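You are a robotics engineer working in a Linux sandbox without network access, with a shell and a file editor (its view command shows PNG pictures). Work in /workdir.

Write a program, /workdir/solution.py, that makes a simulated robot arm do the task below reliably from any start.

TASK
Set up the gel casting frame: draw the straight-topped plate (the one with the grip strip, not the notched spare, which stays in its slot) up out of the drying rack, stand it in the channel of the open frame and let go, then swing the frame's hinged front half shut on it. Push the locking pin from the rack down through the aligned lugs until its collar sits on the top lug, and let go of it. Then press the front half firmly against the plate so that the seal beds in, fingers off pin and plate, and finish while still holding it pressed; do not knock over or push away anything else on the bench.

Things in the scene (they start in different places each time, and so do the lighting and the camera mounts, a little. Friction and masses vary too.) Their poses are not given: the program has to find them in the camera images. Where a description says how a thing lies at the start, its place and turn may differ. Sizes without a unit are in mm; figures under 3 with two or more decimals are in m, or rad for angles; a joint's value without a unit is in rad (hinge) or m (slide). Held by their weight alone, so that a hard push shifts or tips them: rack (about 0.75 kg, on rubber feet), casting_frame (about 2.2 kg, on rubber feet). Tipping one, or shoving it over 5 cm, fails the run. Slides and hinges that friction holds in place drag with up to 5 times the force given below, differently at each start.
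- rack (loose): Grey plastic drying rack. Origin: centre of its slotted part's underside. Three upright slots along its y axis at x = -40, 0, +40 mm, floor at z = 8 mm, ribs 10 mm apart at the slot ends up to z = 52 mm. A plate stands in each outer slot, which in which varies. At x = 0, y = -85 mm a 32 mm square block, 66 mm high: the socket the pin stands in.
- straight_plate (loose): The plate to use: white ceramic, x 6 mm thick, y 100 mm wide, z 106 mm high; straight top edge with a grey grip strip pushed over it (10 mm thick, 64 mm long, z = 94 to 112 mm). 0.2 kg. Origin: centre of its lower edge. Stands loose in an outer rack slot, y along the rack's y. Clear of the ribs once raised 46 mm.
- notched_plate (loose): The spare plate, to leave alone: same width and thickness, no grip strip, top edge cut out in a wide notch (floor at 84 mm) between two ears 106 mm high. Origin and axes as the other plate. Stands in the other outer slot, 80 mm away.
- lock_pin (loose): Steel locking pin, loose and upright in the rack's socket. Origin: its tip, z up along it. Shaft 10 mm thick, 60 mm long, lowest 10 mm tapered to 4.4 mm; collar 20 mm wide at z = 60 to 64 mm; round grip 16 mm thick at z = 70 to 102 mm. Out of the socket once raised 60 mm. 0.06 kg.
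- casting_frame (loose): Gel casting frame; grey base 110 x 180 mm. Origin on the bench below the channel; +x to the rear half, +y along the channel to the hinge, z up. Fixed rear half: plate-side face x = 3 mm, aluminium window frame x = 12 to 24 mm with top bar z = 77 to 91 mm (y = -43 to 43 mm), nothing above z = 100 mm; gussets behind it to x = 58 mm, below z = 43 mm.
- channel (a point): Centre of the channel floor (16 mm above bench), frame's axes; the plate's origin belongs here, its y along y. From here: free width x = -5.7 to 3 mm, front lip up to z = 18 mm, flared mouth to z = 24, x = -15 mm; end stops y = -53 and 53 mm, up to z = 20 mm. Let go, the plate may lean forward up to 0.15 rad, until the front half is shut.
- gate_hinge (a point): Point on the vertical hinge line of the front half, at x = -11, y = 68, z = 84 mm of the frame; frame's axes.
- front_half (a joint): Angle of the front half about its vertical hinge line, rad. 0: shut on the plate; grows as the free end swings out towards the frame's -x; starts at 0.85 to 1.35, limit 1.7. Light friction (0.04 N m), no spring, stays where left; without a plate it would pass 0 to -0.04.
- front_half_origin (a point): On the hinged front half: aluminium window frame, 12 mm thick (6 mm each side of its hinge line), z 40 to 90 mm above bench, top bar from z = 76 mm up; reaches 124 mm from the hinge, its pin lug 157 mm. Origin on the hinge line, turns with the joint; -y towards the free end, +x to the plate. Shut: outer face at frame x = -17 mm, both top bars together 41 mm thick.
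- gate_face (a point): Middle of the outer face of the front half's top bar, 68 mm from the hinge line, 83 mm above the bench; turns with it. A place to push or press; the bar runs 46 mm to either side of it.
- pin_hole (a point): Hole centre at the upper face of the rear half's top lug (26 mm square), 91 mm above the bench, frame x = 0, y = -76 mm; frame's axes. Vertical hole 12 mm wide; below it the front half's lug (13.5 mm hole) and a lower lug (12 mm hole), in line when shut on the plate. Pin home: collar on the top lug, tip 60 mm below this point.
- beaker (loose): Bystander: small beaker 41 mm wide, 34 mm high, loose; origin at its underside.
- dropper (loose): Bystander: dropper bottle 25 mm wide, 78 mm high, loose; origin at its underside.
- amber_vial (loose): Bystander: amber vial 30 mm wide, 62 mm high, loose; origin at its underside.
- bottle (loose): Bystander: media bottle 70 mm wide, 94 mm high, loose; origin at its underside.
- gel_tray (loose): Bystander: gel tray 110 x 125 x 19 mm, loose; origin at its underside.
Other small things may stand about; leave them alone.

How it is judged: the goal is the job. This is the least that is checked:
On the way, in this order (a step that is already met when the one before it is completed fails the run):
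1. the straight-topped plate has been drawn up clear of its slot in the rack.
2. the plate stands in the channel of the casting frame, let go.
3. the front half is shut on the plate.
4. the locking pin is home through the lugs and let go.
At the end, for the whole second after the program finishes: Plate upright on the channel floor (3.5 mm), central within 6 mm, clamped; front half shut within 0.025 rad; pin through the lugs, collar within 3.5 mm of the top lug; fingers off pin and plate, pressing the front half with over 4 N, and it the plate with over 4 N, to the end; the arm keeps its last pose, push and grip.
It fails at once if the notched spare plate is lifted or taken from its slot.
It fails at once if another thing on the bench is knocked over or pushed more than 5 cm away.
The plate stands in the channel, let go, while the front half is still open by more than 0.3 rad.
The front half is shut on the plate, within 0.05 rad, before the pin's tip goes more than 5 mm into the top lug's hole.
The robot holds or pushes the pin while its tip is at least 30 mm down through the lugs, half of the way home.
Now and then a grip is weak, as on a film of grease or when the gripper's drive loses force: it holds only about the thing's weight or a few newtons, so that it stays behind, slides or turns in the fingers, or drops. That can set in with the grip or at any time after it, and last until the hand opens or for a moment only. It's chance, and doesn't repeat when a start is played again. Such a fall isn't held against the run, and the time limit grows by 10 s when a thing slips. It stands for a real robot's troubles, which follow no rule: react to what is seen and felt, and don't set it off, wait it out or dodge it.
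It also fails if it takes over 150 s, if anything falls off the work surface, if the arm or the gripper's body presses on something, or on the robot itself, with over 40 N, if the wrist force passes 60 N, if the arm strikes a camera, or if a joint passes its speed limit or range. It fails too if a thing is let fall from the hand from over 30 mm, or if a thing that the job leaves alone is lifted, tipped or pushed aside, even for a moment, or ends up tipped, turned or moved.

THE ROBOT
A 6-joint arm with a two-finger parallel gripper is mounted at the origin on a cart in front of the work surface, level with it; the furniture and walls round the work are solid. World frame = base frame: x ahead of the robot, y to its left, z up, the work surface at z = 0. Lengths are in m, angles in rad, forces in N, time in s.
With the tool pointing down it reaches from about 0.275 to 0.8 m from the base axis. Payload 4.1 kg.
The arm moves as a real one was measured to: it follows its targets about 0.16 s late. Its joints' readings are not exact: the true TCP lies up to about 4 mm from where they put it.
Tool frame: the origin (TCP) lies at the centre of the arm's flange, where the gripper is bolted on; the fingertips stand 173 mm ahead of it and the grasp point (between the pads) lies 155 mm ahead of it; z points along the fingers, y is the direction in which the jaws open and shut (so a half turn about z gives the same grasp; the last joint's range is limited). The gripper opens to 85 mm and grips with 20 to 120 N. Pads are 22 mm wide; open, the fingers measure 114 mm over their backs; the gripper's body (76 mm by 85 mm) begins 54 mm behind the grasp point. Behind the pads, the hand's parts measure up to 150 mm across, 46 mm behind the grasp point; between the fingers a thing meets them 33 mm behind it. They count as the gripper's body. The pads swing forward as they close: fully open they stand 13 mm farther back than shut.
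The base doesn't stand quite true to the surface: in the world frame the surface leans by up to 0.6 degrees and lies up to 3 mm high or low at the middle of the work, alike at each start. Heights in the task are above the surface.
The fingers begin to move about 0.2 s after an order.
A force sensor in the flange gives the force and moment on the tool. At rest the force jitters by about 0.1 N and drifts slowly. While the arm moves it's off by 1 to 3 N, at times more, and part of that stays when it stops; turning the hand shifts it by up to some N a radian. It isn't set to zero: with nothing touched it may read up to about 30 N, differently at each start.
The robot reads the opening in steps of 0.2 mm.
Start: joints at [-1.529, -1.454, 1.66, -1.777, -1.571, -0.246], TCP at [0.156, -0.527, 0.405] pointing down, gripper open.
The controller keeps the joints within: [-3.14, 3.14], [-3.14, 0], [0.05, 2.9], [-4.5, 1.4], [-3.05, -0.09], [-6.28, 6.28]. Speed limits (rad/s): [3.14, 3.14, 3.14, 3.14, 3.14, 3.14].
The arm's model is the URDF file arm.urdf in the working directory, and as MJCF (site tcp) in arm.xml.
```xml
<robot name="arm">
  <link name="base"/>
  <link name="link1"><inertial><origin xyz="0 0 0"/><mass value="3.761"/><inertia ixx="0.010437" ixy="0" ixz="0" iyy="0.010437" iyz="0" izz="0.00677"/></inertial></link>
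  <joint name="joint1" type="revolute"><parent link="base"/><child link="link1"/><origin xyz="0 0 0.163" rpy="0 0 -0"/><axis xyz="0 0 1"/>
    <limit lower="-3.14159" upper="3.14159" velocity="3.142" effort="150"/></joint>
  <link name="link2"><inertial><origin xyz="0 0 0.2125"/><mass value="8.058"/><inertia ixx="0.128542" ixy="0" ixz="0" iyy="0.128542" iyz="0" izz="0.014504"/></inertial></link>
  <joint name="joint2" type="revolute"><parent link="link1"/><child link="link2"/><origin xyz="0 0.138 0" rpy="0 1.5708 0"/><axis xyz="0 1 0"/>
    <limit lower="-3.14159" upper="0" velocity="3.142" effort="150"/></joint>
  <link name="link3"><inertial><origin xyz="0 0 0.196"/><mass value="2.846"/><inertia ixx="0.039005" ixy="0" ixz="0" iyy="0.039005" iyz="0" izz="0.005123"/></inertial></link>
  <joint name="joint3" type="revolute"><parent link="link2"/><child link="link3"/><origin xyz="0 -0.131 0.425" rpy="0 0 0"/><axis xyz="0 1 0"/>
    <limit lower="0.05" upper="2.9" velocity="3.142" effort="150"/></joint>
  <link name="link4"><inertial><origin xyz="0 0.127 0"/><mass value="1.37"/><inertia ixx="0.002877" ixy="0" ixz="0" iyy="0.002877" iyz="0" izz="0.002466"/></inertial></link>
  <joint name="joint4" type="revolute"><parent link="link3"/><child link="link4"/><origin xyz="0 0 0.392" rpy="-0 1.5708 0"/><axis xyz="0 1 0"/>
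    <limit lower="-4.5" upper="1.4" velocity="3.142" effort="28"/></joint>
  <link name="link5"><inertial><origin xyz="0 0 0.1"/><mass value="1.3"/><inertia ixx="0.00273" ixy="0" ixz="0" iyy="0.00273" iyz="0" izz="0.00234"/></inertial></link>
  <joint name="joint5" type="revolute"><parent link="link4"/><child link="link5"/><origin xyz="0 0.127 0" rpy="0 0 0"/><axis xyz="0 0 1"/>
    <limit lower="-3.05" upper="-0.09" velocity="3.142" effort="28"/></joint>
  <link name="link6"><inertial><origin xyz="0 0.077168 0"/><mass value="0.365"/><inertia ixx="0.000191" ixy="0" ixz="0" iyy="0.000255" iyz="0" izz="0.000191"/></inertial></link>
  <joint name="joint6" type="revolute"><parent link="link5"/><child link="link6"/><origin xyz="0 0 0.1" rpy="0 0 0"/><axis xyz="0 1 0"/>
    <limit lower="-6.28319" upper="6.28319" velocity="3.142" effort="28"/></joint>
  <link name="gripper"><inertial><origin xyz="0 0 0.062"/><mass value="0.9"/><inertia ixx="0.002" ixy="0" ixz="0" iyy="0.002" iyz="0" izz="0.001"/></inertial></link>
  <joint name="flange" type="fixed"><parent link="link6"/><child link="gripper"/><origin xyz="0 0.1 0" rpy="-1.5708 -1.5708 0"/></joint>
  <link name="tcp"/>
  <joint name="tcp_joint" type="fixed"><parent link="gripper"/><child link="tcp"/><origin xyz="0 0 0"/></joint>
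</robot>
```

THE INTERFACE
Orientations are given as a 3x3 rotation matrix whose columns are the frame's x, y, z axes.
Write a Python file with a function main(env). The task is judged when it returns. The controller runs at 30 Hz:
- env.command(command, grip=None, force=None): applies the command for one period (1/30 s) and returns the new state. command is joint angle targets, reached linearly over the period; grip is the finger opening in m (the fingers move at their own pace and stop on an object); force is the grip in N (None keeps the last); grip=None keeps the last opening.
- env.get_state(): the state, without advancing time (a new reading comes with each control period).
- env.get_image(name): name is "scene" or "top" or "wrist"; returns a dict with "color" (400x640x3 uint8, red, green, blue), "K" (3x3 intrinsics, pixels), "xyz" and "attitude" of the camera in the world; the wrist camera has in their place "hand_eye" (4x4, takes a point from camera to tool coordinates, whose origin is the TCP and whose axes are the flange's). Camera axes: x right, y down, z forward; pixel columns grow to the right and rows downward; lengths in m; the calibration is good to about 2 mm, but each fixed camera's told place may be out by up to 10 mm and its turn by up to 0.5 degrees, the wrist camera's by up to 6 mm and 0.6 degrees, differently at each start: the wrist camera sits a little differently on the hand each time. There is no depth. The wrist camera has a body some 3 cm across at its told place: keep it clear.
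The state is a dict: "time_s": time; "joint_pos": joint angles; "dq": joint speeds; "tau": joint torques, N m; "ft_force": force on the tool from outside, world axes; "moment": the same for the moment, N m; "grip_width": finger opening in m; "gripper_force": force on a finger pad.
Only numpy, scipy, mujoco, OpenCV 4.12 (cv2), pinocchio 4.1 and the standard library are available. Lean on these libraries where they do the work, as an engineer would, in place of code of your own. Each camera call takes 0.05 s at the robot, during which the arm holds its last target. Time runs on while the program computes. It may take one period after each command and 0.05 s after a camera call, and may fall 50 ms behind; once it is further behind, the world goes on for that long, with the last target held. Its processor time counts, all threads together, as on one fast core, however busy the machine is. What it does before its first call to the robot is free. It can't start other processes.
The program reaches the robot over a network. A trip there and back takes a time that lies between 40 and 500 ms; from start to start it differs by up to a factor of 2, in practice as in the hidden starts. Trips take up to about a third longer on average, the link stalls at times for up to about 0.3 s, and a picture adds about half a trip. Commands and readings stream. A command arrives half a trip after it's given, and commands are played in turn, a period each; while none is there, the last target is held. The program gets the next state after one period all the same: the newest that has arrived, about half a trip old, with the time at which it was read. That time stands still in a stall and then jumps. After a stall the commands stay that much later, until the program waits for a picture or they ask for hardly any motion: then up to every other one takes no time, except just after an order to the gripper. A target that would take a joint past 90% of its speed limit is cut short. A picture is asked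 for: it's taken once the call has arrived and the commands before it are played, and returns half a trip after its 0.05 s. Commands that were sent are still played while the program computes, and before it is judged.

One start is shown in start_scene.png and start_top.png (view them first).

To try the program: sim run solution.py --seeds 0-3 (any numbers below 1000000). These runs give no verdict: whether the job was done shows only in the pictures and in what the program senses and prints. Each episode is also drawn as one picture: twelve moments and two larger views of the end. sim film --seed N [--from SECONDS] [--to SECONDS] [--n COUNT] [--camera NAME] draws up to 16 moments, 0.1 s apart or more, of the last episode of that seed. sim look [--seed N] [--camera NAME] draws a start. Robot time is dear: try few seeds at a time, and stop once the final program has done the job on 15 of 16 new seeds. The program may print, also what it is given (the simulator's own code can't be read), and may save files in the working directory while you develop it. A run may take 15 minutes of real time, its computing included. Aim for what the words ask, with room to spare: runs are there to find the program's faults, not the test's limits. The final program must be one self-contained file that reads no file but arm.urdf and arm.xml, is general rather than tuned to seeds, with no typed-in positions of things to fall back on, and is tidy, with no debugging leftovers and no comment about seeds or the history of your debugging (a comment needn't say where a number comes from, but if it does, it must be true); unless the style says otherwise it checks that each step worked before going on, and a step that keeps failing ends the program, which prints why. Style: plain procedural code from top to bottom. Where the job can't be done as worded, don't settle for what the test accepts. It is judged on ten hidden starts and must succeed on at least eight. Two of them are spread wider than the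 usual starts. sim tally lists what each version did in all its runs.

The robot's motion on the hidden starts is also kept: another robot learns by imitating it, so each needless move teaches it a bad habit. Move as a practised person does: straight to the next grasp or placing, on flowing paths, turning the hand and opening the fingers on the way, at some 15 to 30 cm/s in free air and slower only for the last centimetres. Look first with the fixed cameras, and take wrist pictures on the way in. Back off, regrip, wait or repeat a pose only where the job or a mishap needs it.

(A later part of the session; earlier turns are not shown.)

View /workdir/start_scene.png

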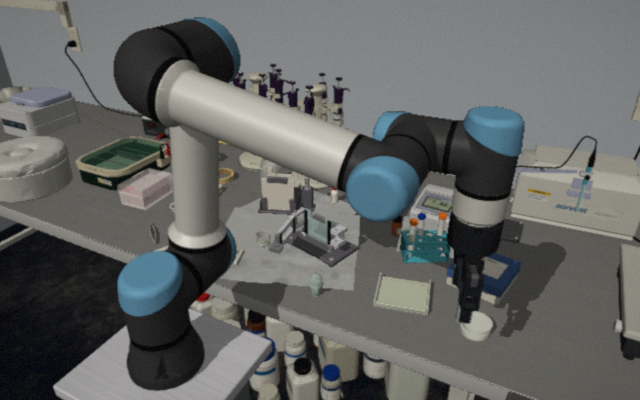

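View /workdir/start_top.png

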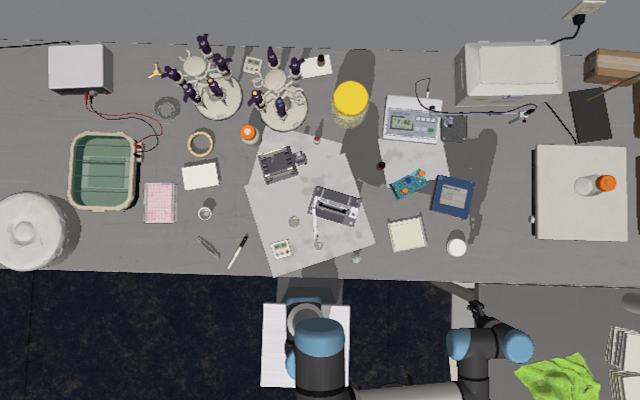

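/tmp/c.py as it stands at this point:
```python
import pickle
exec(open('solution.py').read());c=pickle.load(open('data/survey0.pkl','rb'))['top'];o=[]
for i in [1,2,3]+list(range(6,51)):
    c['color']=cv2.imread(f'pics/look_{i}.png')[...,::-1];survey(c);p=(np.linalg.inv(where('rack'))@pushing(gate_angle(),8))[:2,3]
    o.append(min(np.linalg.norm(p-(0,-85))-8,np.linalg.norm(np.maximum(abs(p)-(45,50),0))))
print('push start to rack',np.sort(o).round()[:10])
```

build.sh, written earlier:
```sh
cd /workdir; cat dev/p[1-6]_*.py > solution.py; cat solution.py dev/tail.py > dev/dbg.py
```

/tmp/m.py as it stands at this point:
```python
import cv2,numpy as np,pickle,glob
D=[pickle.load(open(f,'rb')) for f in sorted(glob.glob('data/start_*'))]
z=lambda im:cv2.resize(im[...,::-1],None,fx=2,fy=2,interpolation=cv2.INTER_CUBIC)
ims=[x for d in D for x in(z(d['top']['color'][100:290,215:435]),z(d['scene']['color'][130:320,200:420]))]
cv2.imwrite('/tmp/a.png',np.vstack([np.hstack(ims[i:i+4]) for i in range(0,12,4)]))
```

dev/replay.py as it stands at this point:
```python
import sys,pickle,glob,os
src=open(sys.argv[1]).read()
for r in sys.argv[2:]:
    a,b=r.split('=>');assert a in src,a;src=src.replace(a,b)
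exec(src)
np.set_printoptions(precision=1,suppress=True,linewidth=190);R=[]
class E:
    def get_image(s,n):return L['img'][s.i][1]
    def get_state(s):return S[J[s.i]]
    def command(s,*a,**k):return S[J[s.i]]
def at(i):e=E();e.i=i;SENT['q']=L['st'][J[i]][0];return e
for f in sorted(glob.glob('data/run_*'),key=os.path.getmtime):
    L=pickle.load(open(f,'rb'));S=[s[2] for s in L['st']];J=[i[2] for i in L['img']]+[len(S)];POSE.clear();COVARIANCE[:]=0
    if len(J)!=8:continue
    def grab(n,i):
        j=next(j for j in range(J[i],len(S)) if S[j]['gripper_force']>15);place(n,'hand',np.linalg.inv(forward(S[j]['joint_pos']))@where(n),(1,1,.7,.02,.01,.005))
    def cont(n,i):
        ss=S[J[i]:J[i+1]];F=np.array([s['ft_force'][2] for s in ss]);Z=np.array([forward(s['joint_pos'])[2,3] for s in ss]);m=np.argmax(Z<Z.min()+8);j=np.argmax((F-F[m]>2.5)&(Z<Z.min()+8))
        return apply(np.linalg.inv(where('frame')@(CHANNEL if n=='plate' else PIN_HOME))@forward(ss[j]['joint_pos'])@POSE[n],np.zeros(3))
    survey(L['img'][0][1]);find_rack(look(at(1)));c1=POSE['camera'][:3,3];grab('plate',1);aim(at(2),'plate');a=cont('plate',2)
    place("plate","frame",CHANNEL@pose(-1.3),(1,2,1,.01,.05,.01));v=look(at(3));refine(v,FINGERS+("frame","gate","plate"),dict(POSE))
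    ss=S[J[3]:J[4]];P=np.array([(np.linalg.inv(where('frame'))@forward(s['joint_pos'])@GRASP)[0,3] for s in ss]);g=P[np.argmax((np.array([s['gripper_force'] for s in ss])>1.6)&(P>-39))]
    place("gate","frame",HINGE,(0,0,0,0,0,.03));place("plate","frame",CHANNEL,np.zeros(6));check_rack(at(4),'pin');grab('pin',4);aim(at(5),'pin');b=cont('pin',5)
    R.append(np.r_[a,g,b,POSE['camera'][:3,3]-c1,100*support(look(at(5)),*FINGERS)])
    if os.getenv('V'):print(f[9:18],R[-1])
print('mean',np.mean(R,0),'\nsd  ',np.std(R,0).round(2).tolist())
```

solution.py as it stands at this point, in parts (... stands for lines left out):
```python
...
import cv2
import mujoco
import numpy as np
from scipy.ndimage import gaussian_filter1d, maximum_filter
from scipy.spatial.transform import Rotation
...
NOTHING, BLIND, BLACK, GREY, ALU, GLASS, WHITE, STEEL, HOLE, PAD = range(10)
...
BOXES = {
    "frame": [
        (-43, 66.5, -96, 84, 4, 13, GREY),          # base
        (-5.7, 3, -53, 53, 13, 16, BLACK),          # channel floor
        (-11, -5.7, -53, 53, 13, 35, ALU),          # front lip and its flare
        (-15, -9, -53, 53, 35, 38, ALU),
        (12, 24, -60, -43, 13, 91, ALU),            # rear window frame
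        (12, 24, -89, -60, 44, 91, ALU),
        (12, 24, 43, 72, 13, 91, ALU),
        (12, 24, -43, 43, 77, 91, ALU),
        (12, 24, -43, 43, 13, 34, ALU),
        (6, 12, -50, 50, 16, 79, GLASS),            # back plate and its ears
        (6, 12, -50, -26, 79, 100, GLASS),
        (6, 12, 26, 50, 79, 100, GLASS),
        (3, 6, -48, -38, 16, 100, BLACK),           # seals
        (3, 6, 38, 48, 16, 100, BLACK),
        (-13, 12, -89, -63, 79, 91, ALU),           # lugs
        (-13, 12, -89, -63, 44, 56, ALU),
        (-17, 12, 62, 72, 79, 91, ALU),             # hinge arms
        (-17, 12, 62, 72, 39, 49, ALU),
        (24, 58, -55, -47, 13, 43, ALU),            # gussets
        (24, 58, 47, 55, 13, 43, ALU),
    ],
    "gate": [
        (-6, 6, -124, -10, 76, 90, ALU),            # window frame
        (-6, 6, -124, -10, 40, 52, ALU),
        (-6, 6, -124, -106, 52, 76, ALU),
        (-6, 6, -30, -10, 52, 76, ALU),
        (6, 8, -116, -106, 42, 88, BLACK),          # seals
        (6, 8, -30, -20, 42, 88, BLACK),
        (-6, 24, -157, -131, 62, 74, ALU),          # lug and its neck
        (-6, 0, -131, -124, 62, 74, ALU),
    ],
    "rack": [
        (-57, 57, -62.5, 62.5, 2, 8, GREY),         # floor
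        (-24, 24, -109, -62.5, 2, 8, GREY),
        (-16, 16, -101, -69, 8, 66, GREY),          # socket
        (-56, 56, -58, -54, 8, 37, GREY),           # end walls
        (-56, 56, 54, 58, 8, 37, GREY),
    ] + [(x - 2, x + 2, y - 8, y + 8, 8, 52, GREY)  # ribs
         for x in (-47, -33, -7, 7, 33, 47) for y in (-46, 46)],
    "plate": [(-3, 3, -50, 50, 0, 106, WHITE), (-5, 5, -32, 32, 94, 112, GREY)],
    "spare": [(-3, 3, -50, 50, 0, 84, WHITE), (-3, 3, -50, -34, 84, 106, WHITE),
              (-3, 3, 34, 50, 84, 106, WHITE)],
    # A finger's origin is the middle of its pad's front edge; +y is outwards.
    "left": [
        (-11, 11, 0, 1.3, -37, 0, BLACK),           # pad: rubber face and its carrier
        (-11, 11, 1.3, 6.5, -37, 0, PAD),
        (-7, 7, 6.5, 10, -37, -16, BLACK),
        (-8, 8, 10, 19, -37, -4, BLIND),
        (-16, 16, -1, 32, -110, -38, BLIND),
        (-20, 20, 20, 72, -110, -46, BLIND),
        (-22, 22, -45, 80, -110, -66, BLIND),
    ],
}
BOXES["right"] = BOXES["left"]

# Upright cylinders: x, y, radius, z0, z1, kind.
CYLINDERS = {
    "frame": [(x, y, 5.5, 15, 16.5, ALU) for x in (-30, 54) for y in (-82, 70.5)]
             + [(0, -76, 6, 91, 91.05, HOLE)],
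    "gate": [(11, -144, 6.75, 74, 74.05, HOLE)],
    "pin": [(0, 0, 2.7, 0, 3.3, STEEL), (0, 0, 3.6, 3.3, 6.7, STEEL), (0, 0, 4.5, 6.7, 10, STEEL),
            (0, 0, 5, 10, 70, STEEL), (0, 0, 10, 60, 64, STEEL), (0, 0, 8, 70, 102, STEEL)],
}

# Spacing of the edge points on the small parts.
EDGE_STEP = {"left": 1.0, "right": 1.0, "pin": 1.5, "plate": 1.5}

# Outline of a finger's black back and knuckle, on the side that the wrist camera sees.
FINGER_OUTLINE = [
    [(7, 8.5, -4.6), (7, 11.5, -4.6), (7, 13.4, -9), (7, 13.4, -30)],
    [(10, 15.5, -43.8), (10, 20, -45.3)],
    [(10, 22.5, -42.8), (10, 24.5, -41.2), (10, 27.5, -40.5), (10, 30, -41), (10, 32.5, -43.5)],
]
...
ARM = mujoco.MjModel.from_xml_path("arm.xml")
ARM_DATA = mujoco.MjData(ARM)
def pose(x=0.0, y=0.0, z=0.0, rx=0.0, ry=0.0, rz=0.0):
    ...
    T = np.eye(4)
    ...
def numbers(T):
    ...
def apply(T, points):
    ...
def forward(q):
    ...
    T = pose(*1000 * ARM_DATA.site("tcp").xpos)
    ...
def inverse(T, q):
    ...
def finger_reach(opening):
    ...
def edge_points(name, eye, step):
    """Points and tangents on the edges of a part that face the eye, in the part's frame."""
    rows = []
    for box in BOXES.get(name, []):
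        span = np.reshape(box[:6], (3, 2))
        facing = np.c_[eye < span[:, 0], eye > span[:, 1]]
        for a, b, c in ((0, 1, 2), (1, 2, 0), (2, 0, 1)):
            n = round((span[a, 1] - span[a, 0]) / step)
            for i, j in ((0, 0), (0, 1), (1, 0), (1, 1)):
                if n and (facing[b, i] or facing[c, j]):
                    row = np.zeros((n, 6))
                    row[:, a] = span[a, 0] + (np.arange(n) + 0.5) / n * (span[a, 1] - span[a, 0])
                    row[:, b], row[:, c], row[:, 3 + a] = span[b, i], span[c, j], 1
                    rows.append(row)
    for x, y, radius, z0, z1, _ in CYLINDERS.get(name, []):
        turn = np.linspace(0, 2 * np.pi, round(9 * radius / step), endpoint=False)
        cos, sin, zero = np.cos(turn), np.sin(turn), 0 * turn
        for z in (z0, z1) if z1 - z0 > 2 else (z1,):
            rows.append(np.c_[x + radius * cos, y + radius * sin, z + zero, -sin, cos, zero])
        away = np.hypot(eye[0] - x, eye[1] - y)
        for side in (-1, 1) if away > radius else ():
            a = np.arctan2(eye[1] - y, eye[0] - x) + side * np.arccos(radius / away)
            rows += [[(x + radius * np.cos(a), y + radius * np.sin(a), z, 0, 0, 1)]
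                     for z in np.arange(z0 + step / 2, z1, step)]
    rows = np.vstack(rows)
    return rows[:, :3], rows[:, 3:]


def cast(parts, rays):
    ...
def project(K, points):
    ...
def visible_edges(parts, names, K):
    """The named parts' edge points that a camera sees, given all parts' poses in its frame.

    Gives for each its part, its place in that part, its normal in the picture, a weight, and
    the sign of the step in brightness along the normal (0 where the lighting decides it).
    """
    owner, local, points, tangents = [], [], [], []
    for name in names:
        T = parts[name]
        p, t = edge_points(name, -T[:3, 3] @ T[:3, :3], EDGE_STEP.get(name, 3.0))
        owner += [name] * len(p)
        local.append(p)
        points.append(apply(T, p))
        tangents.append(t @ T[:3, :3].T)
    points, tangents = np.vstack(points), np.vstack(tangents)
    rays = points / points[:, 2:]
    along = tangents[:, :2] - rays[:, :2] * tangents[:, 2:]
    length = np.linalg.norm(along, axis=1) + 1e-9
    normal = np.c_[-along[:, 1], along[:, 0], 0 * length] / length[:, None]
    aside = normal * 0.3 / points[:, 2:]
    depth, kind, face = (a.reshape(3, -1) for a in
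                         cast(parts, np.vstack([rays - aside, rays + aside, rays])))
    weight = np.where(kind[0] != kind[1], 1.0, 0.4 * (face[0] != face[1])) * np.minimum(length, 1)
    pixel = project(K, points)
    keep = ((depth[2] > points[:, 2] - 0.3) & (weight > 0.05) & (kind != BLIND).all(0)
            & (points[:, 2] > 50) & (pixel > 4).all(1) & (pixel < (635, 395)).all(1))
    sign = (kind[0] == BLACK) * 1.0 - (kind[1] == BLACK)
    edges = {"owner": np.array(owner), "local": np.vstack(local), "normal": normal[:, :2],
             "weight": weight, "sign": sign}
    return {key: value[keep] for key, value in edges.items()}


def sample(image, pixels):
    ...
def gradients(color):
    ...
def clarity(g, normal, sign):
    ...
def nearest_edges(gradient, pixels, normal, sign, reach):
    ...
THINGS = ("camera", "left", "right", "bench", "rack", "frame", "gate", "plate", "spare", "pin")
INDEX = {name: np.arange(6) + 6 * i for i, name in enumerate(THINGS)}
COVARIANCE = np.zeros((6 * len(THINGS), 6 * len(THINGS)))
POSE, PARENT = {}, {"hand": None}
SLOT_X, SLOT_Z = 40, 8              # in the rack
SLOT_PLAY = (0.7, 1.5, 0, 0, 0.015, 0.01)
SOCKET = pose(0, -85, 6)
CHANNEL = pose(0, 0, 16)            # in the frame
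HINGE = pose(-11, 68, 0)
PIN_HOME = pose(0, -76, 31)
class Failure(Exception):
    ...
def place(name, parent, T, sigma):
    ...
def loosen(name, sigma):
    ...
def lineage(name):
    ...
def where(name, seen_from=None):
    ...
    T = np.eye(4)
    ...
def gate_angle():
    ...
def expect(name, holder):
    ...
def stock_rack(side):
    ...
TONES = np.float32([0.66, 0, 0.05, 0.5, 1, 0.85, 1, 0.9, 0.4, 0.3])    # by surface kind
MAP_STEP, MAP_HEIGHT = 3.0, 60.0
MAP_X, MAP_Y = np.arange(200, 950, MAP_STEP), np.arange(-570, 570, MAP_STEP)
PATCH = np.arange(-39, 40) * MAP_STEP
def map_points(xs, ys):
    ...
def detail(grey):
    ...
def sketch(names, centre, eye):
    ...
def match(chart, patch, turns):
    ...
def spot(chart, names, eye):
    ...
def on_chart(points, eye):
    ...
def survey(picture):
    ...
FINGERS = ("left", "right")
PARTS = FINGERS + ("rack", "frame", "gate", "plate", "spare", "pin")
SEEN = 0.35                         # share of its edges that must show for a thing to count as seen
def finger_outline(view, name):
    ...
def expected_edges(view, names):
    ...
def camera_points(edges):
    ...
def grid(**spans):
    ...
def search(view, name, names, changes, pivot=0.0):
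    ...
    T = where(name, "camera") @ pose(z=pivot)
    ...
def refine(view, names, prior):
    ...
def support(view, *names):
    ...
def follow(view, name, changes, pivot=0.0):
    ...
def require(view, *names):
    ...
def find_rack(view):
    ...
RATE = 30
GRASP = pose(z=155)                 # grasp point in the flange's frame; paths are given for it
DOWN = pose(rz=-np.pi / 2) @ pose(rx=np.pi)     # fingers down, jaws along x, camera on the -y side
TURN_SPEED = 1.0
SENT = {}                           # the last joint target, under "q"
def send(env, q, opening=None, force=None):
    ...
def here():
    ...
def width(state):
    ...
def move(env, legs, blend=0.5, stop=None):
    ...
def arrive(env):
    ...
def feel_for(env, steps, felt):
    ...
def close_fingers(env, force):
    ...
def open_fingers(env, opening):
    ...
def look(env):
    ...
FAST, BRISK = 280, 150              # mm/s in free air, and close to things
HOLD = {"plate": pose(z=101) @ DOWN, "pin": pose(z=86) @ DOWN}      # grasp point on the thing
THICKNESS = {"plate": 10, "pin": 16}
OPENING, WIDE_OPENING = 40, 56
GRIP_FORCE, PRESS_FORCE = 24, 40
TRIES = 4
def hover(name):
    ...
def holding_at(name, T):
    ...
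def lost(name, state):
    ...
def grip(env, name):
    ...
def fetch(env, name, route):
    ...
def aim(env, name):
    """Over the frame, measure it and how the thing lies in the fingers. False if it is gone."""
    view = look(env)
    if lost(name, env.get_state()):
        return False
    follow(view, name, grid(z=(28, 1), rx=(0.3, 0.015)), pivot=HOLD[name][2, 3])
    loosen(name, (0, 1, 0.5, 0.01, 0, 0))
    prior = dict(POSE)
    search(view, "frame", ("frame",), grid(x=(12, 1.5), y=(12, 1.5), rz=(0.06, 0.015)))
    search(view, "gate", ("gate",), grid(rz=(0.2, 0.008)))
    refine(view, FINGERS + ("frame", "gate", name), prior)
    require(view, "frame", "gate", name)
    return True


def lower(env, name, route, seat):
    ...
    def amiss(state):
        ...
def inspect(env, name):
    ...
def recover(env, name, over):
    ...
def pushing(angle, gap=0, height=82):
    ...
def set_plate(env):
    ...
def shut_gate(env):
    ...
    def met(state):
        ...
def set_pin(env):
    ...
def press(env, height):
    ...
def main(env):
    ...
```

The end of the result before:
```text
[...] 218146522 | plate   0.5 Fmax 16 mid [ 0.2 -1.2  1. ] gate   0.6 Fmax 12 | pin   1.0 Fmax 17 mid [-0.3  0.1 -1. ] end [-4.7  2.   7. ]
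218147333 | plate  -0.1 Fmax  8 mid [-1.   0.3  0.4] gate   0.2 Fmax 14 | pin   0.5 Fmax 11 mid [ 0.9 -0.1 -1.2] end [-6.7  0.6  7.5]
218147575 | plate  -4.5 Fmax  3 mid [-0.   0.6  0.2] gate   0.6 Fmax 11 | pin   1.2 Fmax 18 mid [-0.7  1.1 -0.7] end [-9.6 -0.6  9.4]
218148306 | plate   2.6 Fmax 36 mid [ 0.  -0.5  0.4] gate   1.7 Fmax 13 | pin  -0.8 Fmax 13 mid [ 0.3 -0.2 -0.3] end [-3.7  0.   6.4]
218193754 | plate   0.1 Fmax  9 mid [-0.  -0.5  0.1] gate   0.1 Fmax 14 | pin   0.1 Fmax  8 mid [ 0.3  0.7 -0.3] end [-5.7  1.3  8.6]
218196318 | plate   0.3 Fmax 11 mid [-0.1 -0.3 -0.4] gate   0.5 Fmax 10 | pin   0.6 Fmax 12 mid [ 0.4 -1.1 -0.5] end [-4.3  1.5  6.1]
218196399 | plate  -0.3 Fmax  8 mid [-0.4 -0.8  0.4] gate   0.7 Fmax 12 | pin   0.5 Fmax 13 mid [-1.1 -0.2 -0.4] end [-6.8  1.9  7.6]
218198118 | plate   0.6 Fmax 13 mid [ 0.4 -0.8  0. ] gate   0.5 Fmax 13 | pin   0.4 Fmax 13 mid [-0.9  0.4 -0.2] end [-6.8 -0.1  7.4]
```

```bash
cd /workdir; cat > /tmp/c.py <<'E'
import pickle
exec(open('solution.py').read());np.set_printoptions(precision=2,suppress=True,linewidth=190);o=[]
for f in('218147575','218148306','218193754','218146522'):
    L=pickle.load(open(f'data/run_{f}.pkl','rb'));last={o[0]:o for o in L['ov']};POSE.update(last[2][1]);PARENT.update(last[2][2]);im=L['img'][2][1];v=dict(K=im['K'],gradient=gradients(im['color']))
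    N=GRASP@np.linalg.inv(HOLD['plate']);s=[]
    for z in range(-12,13,2):POSE['plate']=N@pose(z=z);s.append(support(v,'plate'))
    print(np.array(s));POSE['plate']=N;e=expected_edges(v,('plate',));p=project(v['K'],camera_points(e));x=int(p[:,0].mean())-45
    z=cv2.resize((255*np.clip(im['color'][130:380,x:x+90,::-1]/200,0,1)**.7).astype(np.uint8),None,fx=5,fy=5,interpolation=cv2.INTER_CUBIC)
    for q,w in zip(p,e['weight']):cv2.circle(z,tuple(np.int32((q-(x,130)+.5)*5).tolist()),2 if w>.5 else 1,(0,0,255),-1)
    o.append(z)
cv2.imwrite('/tmp/a.png',np.hstack(o))
E
python /tmp/c.py
```

View /tmp/a.png

```text
[0.55 0.52 0.64 0.7  0.73 0.75 0.72 0.64 0.63 0.63 0.62 0.62 0.66]
[0.63 0.67 0.66 0.7  0.68 0.68 0.64 0.57 0.52 0.48 0.56 0.56 0.56]
[0.57 0.58 0.59 0.65 0.68 0.65 0.5  0.4  0.38 0.38 0.38 0.41 0.37]
[0.55 0.61 0.6  0.58 0.61 0.66 0.55 0.56 0.51 0.54 0.51 0.49 0.52]
```

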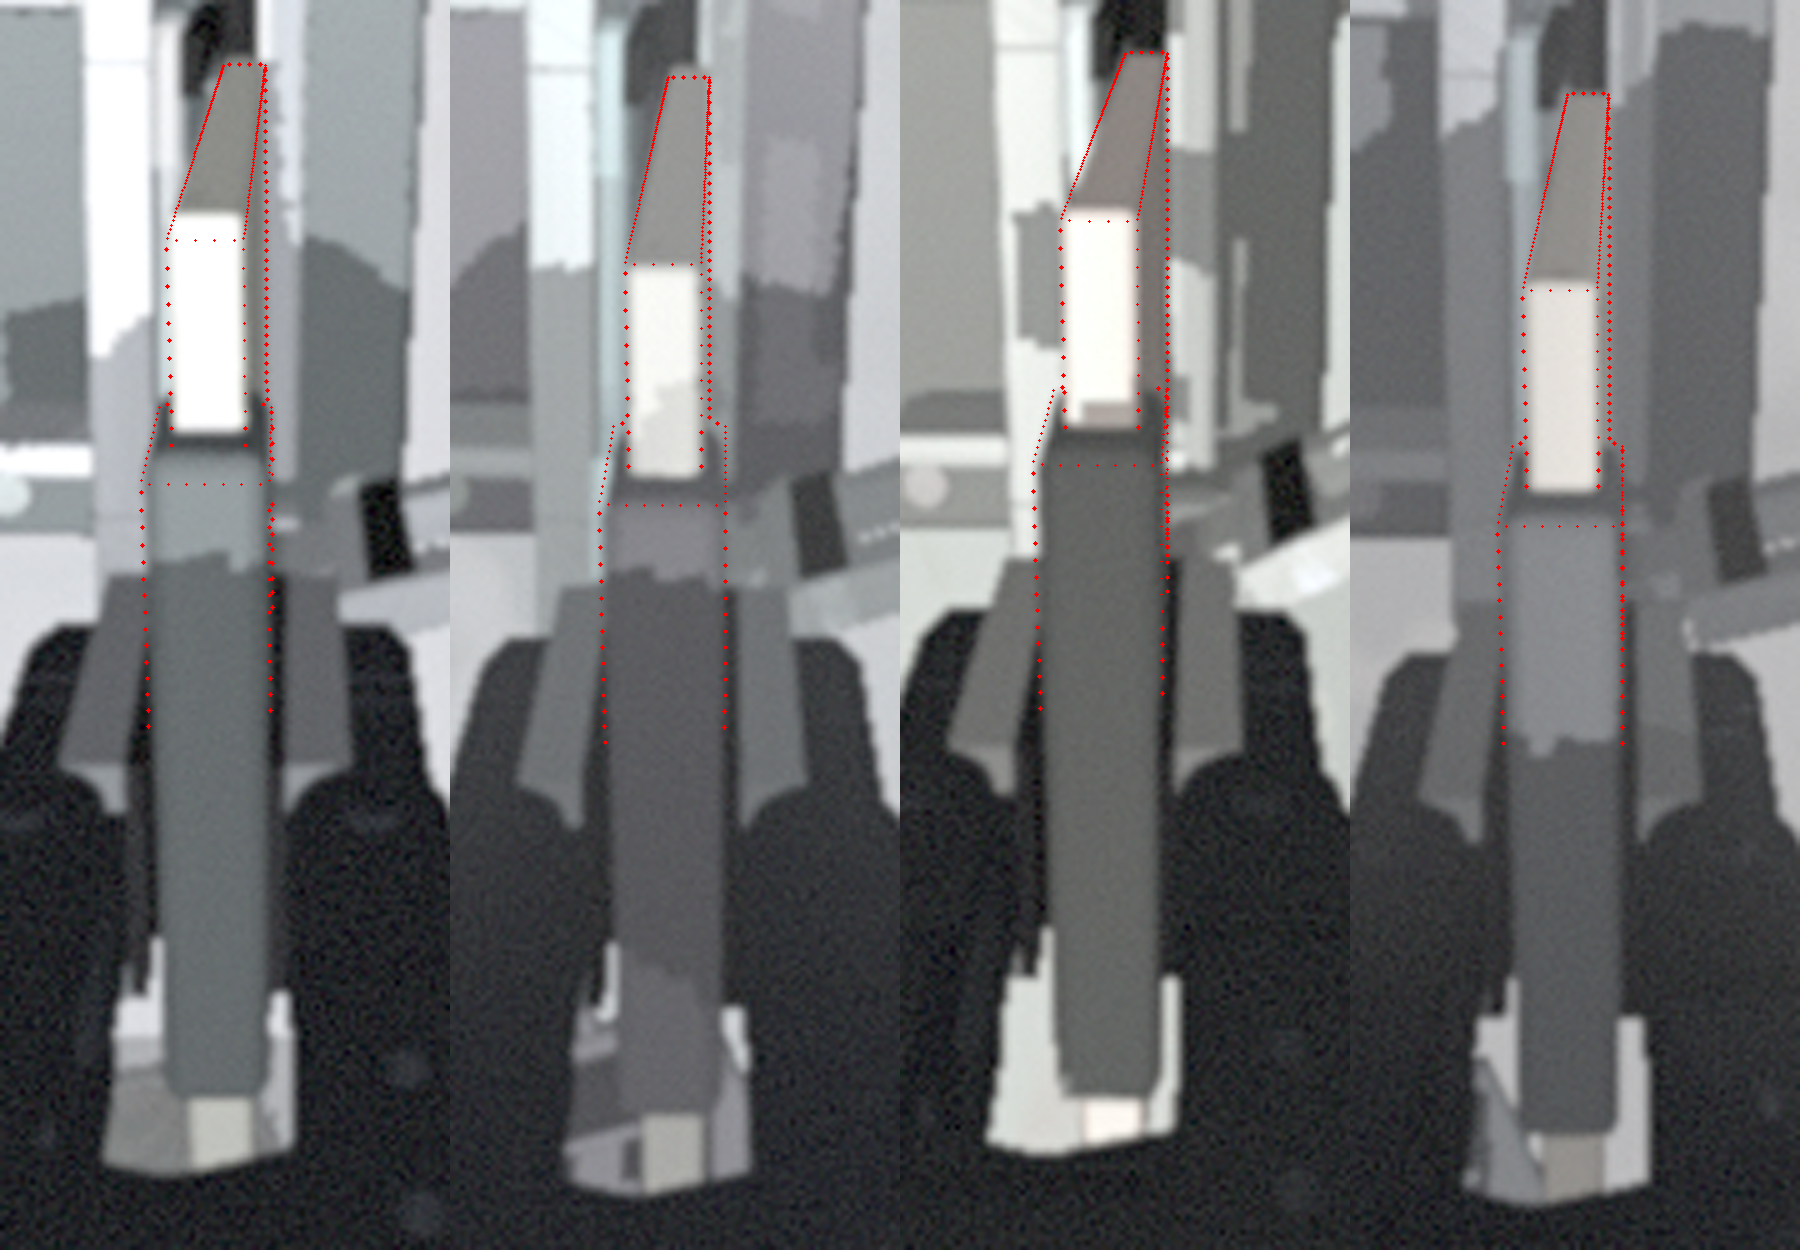

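```bash
cd /workdir; export OMP_NUM_THREADS=1 OPENBLAS_NUM_THREADS=1; cp solution.py /tmp/old.py; python - <<'E'
s=open('dev/p1_shapes.py').read()
s=s.replace('''    "plate": [(-3, 3, -50, 50, 0, 106, WHITE), (-5, 5, -32, 32, 94, 112, GREY)],''','''    "plate": [(-3, 3, -50, 50, 0, 94, WHITE), (-3, 3, -50, -32, 94, 106, WHITE),
              (-3, 3, 32, 50, 94, 106, WHITE), (-5, 5, -32, 32, 94, 111, GREY)],''')
s=s.replace('''        (-22, 22, -45, 80, -110, -66, BLIND),''','''        (-22, 22, -1, 80, -110, -66, BLIND),
        (-14, 14, -45, 80, -110, -76, BLIND),''')
s=s.replace('''# Spacing of the edge points on the small parts.
EDGE_STEP = {"left": 1.0, "right": 1.0, "pin": 1.5, "plate": 1.5}''','''# Spacing of the points on edges along x, y and z, where it is not 3 mm. The plate is seen
# edge-on, so that only its short edges show whether it has slid in the fingers.
EDGE_STEP = {"left": (1, 0.6, 1), "right": (1, 0.6, 1), "pin": (1, 1, 2), "plate": (0.3, 3, 3)}''')
open('dev/p1_shapes.py','w').write(s)
s=open('dev/p2_geom.py').read()
s=s.replace('span[a, 0]) / step)','span[a, 0]) / step[a])').replace('radius / step)','radius / step[0])').replace('z0 + step / 2, z1, step)','z0 + step[2] / 2, z1, step[2])').replace('EDGE_STEP.get(name, 3.0)','EDGE_STEP.get(name, (3, 3, 3))')
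open('dev/p2_geom.py','w').write(s)
s=open('dev/p6_job.py').read()
s=s.replace('''    follow(view, name, grid(z=(28, 1), rx=(0.3, 0.015)), pivot=HOLD[name][2, 3])
    loosen(name, (0, 1, 0.5, 0.01, 0, 0))''','''    slips = grid(y=(1, 1), z=(17, 1), rx=(0.18, 0.012)) - (0, 0, 11, 0, 0, 0)
    follow(view, name, slips, pivot=HOLD[name][2, 3])
    loosen(name, (0, 1, 1, 0.01, 0, 0))''')
open('dev/p6_job.py','w').write(s)
s=open('dev/replay.py').read().replace("check_rack(at(4),'pin')","inspect(at(4),'pin')").replace("@where(n),(1,1,.7,","@where(n)@SL(n),(1,1,.5,").replace("class E:","SL=lambda n:pose(z=HOLD[n][2,3])@eval(os.getenv('SL','pose()'))@pose(z=-HOLD[n][2,3])\nclass E:").replace("if len(J)!=8:","if len(J)!=8 or '218147575' in f:").replace("POSE['camera'][:3,3]-c1,100*support(look(at(5)),*FINGERS)","sp,100*support(look(at(5)),'pin')").replace("a=cont('plate',2)","a=cont('plate',2);sp=100*support(dict(K=L['img'][2][1]['K'],gradient=gradients(L['img'][2][1]['color'])),'plate')").replace("exec(src)","exec(src);SEEN=0")+"print('min',np.min(R,0),'\\nmax',np.max(R,0))\n"
open('dev/replay.py','w').write(s)
E
sh dev/build.sh;SL='pose(z=7)' python dev/replay.py /tmp/old.py > /tmp/o1 & V=1 python dev/replay.py solution.py >/tmp/o2 & SL='pose(z=4)' python dev/replay.py solution.py >/tmp/o3 & SL='pose(z=12,rx=.05)' python dev/replay.py solution.py >/tmp/o4; wait; tail -n 30 /tmp/o[1-4]
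```

```text
==> /tmp/o1 <==
mean [ -1.5   0.2   5.9 -30.7  -0.1   0.8  -0.2  68.5  67.1] 
sd   [0.21, 1.03, 3.59, 0.51, 0.62, 1.46, 4.79, 7.03, 13.94]
min [ -2.   -1.   -4.3 -31.6  -2.5  -1.8  -6.9  55.1  36.8] 
max [ -0.9   2.4   9.9 -29.8   0.4   3.4   7.9  81.4  83.9]

==> /tmp/o2 <==
216999331 [ -1.2   0.7   0.2 -31.4  -1.7   1.   -0.4  67.2  58.4]
217151030 [ -1.5  -0.   -0.  -30.6   0.3   2.4  -4.8  68.9  80.7]
217151592 [ -1.3  -0.3  -0.9 -31.    0.1   0.9  -1.2  74.5  67.9]
217153146 [ -1.8   0.6  -1.5 -30.2  -0.1   2.   -4.2  76.1  69.5]
217154557 [ -1.4  -0.2  -0.2 -30.3  -0.1   0.1  -0.6  69.8  67.9]
217513950 [ -1.4   0.4   0.7 -31.3   0.1   0.5   1.1  80.2  55.2]
217516215 [ -1.5  -0.1  -0.2 -30.6   0.1   0.4   0.3  75.6  61.8]
217518056 [ -1.2  -0.4  -0.4 -30.2   0.1   0.4  -1.1  77.2  66. ]
217519107 [ -2.1  -0.2   0.7 -30.8  -0.1   0.2   0.7  74.7  60.9]
217564751 [ -1.2   0.5   0.1 -31.5   0.1   0.7   0.4  74.5  53.7]
217565079 [ -1.8  -1.    1.1 -31.1  -0.1   1.   -2.1  77.1  80.9]
218146522 [ -1.6   0.3   0.4 -30.6   0.1   0.2   0.4  72.8  57.6]
218147333 [ -1.4  -0.2  -0.4 -30.9  -0.    0.2   0.1  82.2  64.6]
218148306 [ -1.5  -1.1   0.8 -30.   -0.1   2.   -5.3  74.5  70.8]
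218193754 [ -1.7   0.4  -0.5 -31.    0.2   1.6  -4.6  76.2  77.6]
218196318 [ -1.5   0.4   0.5 -30.6   0.    1.9  -4.2  74.1  83. ]
218196399 [ -1.3   0.3  -1.  -30.6   0.    1.5  -3.2  80.9  60.1]
218198118 [ -1.5   0.3  -0.6 -30.6  -0.    0.3   0.3  77.7  54.7]
mean [ -1.5   0.   -0.1 -30.7  -0.1   1.   -1.6  75.2  66.2] 
sd   [0.24, 0.49, 0.67, 0.42, 0.4, 0.73, 2.14, 3.84, 9.15]
min [ -2.1  -1.1  -1.5 -31.5  -1.7   0.1  -5.3  67.2  53.7] 
max [ -1.2   0.7   1.1 -30.    0.3   2.4   1.1  82.2  83. ]

==> /tmp/o3 <==
mean [ -1.5  -0.1   0.8 -30.7  -0.1   1.   -1.5  70.4  69.3] 
sd   [0.24, 0.48, 2.05, 0.42, 0.47, 1.19, 3.32, 8.39, 9.84]
min [ -2.2  -1.1  -3.2 -31.5  -1.8  -1.4  -5.3  54.7  53.2] 
max [ -1.2   0.7   4.1 -30.    0.4   2.4   4.7  82.2  83. ]

==> /tmp/o4 <==
mean [ -1.5   0.1  -0.8 -30.8   0.    2.5  -1.8  74.   69.6] 
sd   [0.24, 0.48, 1.53, 0.4, 0.52, 1.27, 6.33, 4.68, 15.04]
min [ -2.1  -0.9  -3.8 -31.5  -2.    1.5  -6.8  64.1  29.3] 
max [ -1.1   0.9   2.1 -30.    0.5   6.3  12.6  81.8  85.5]
```

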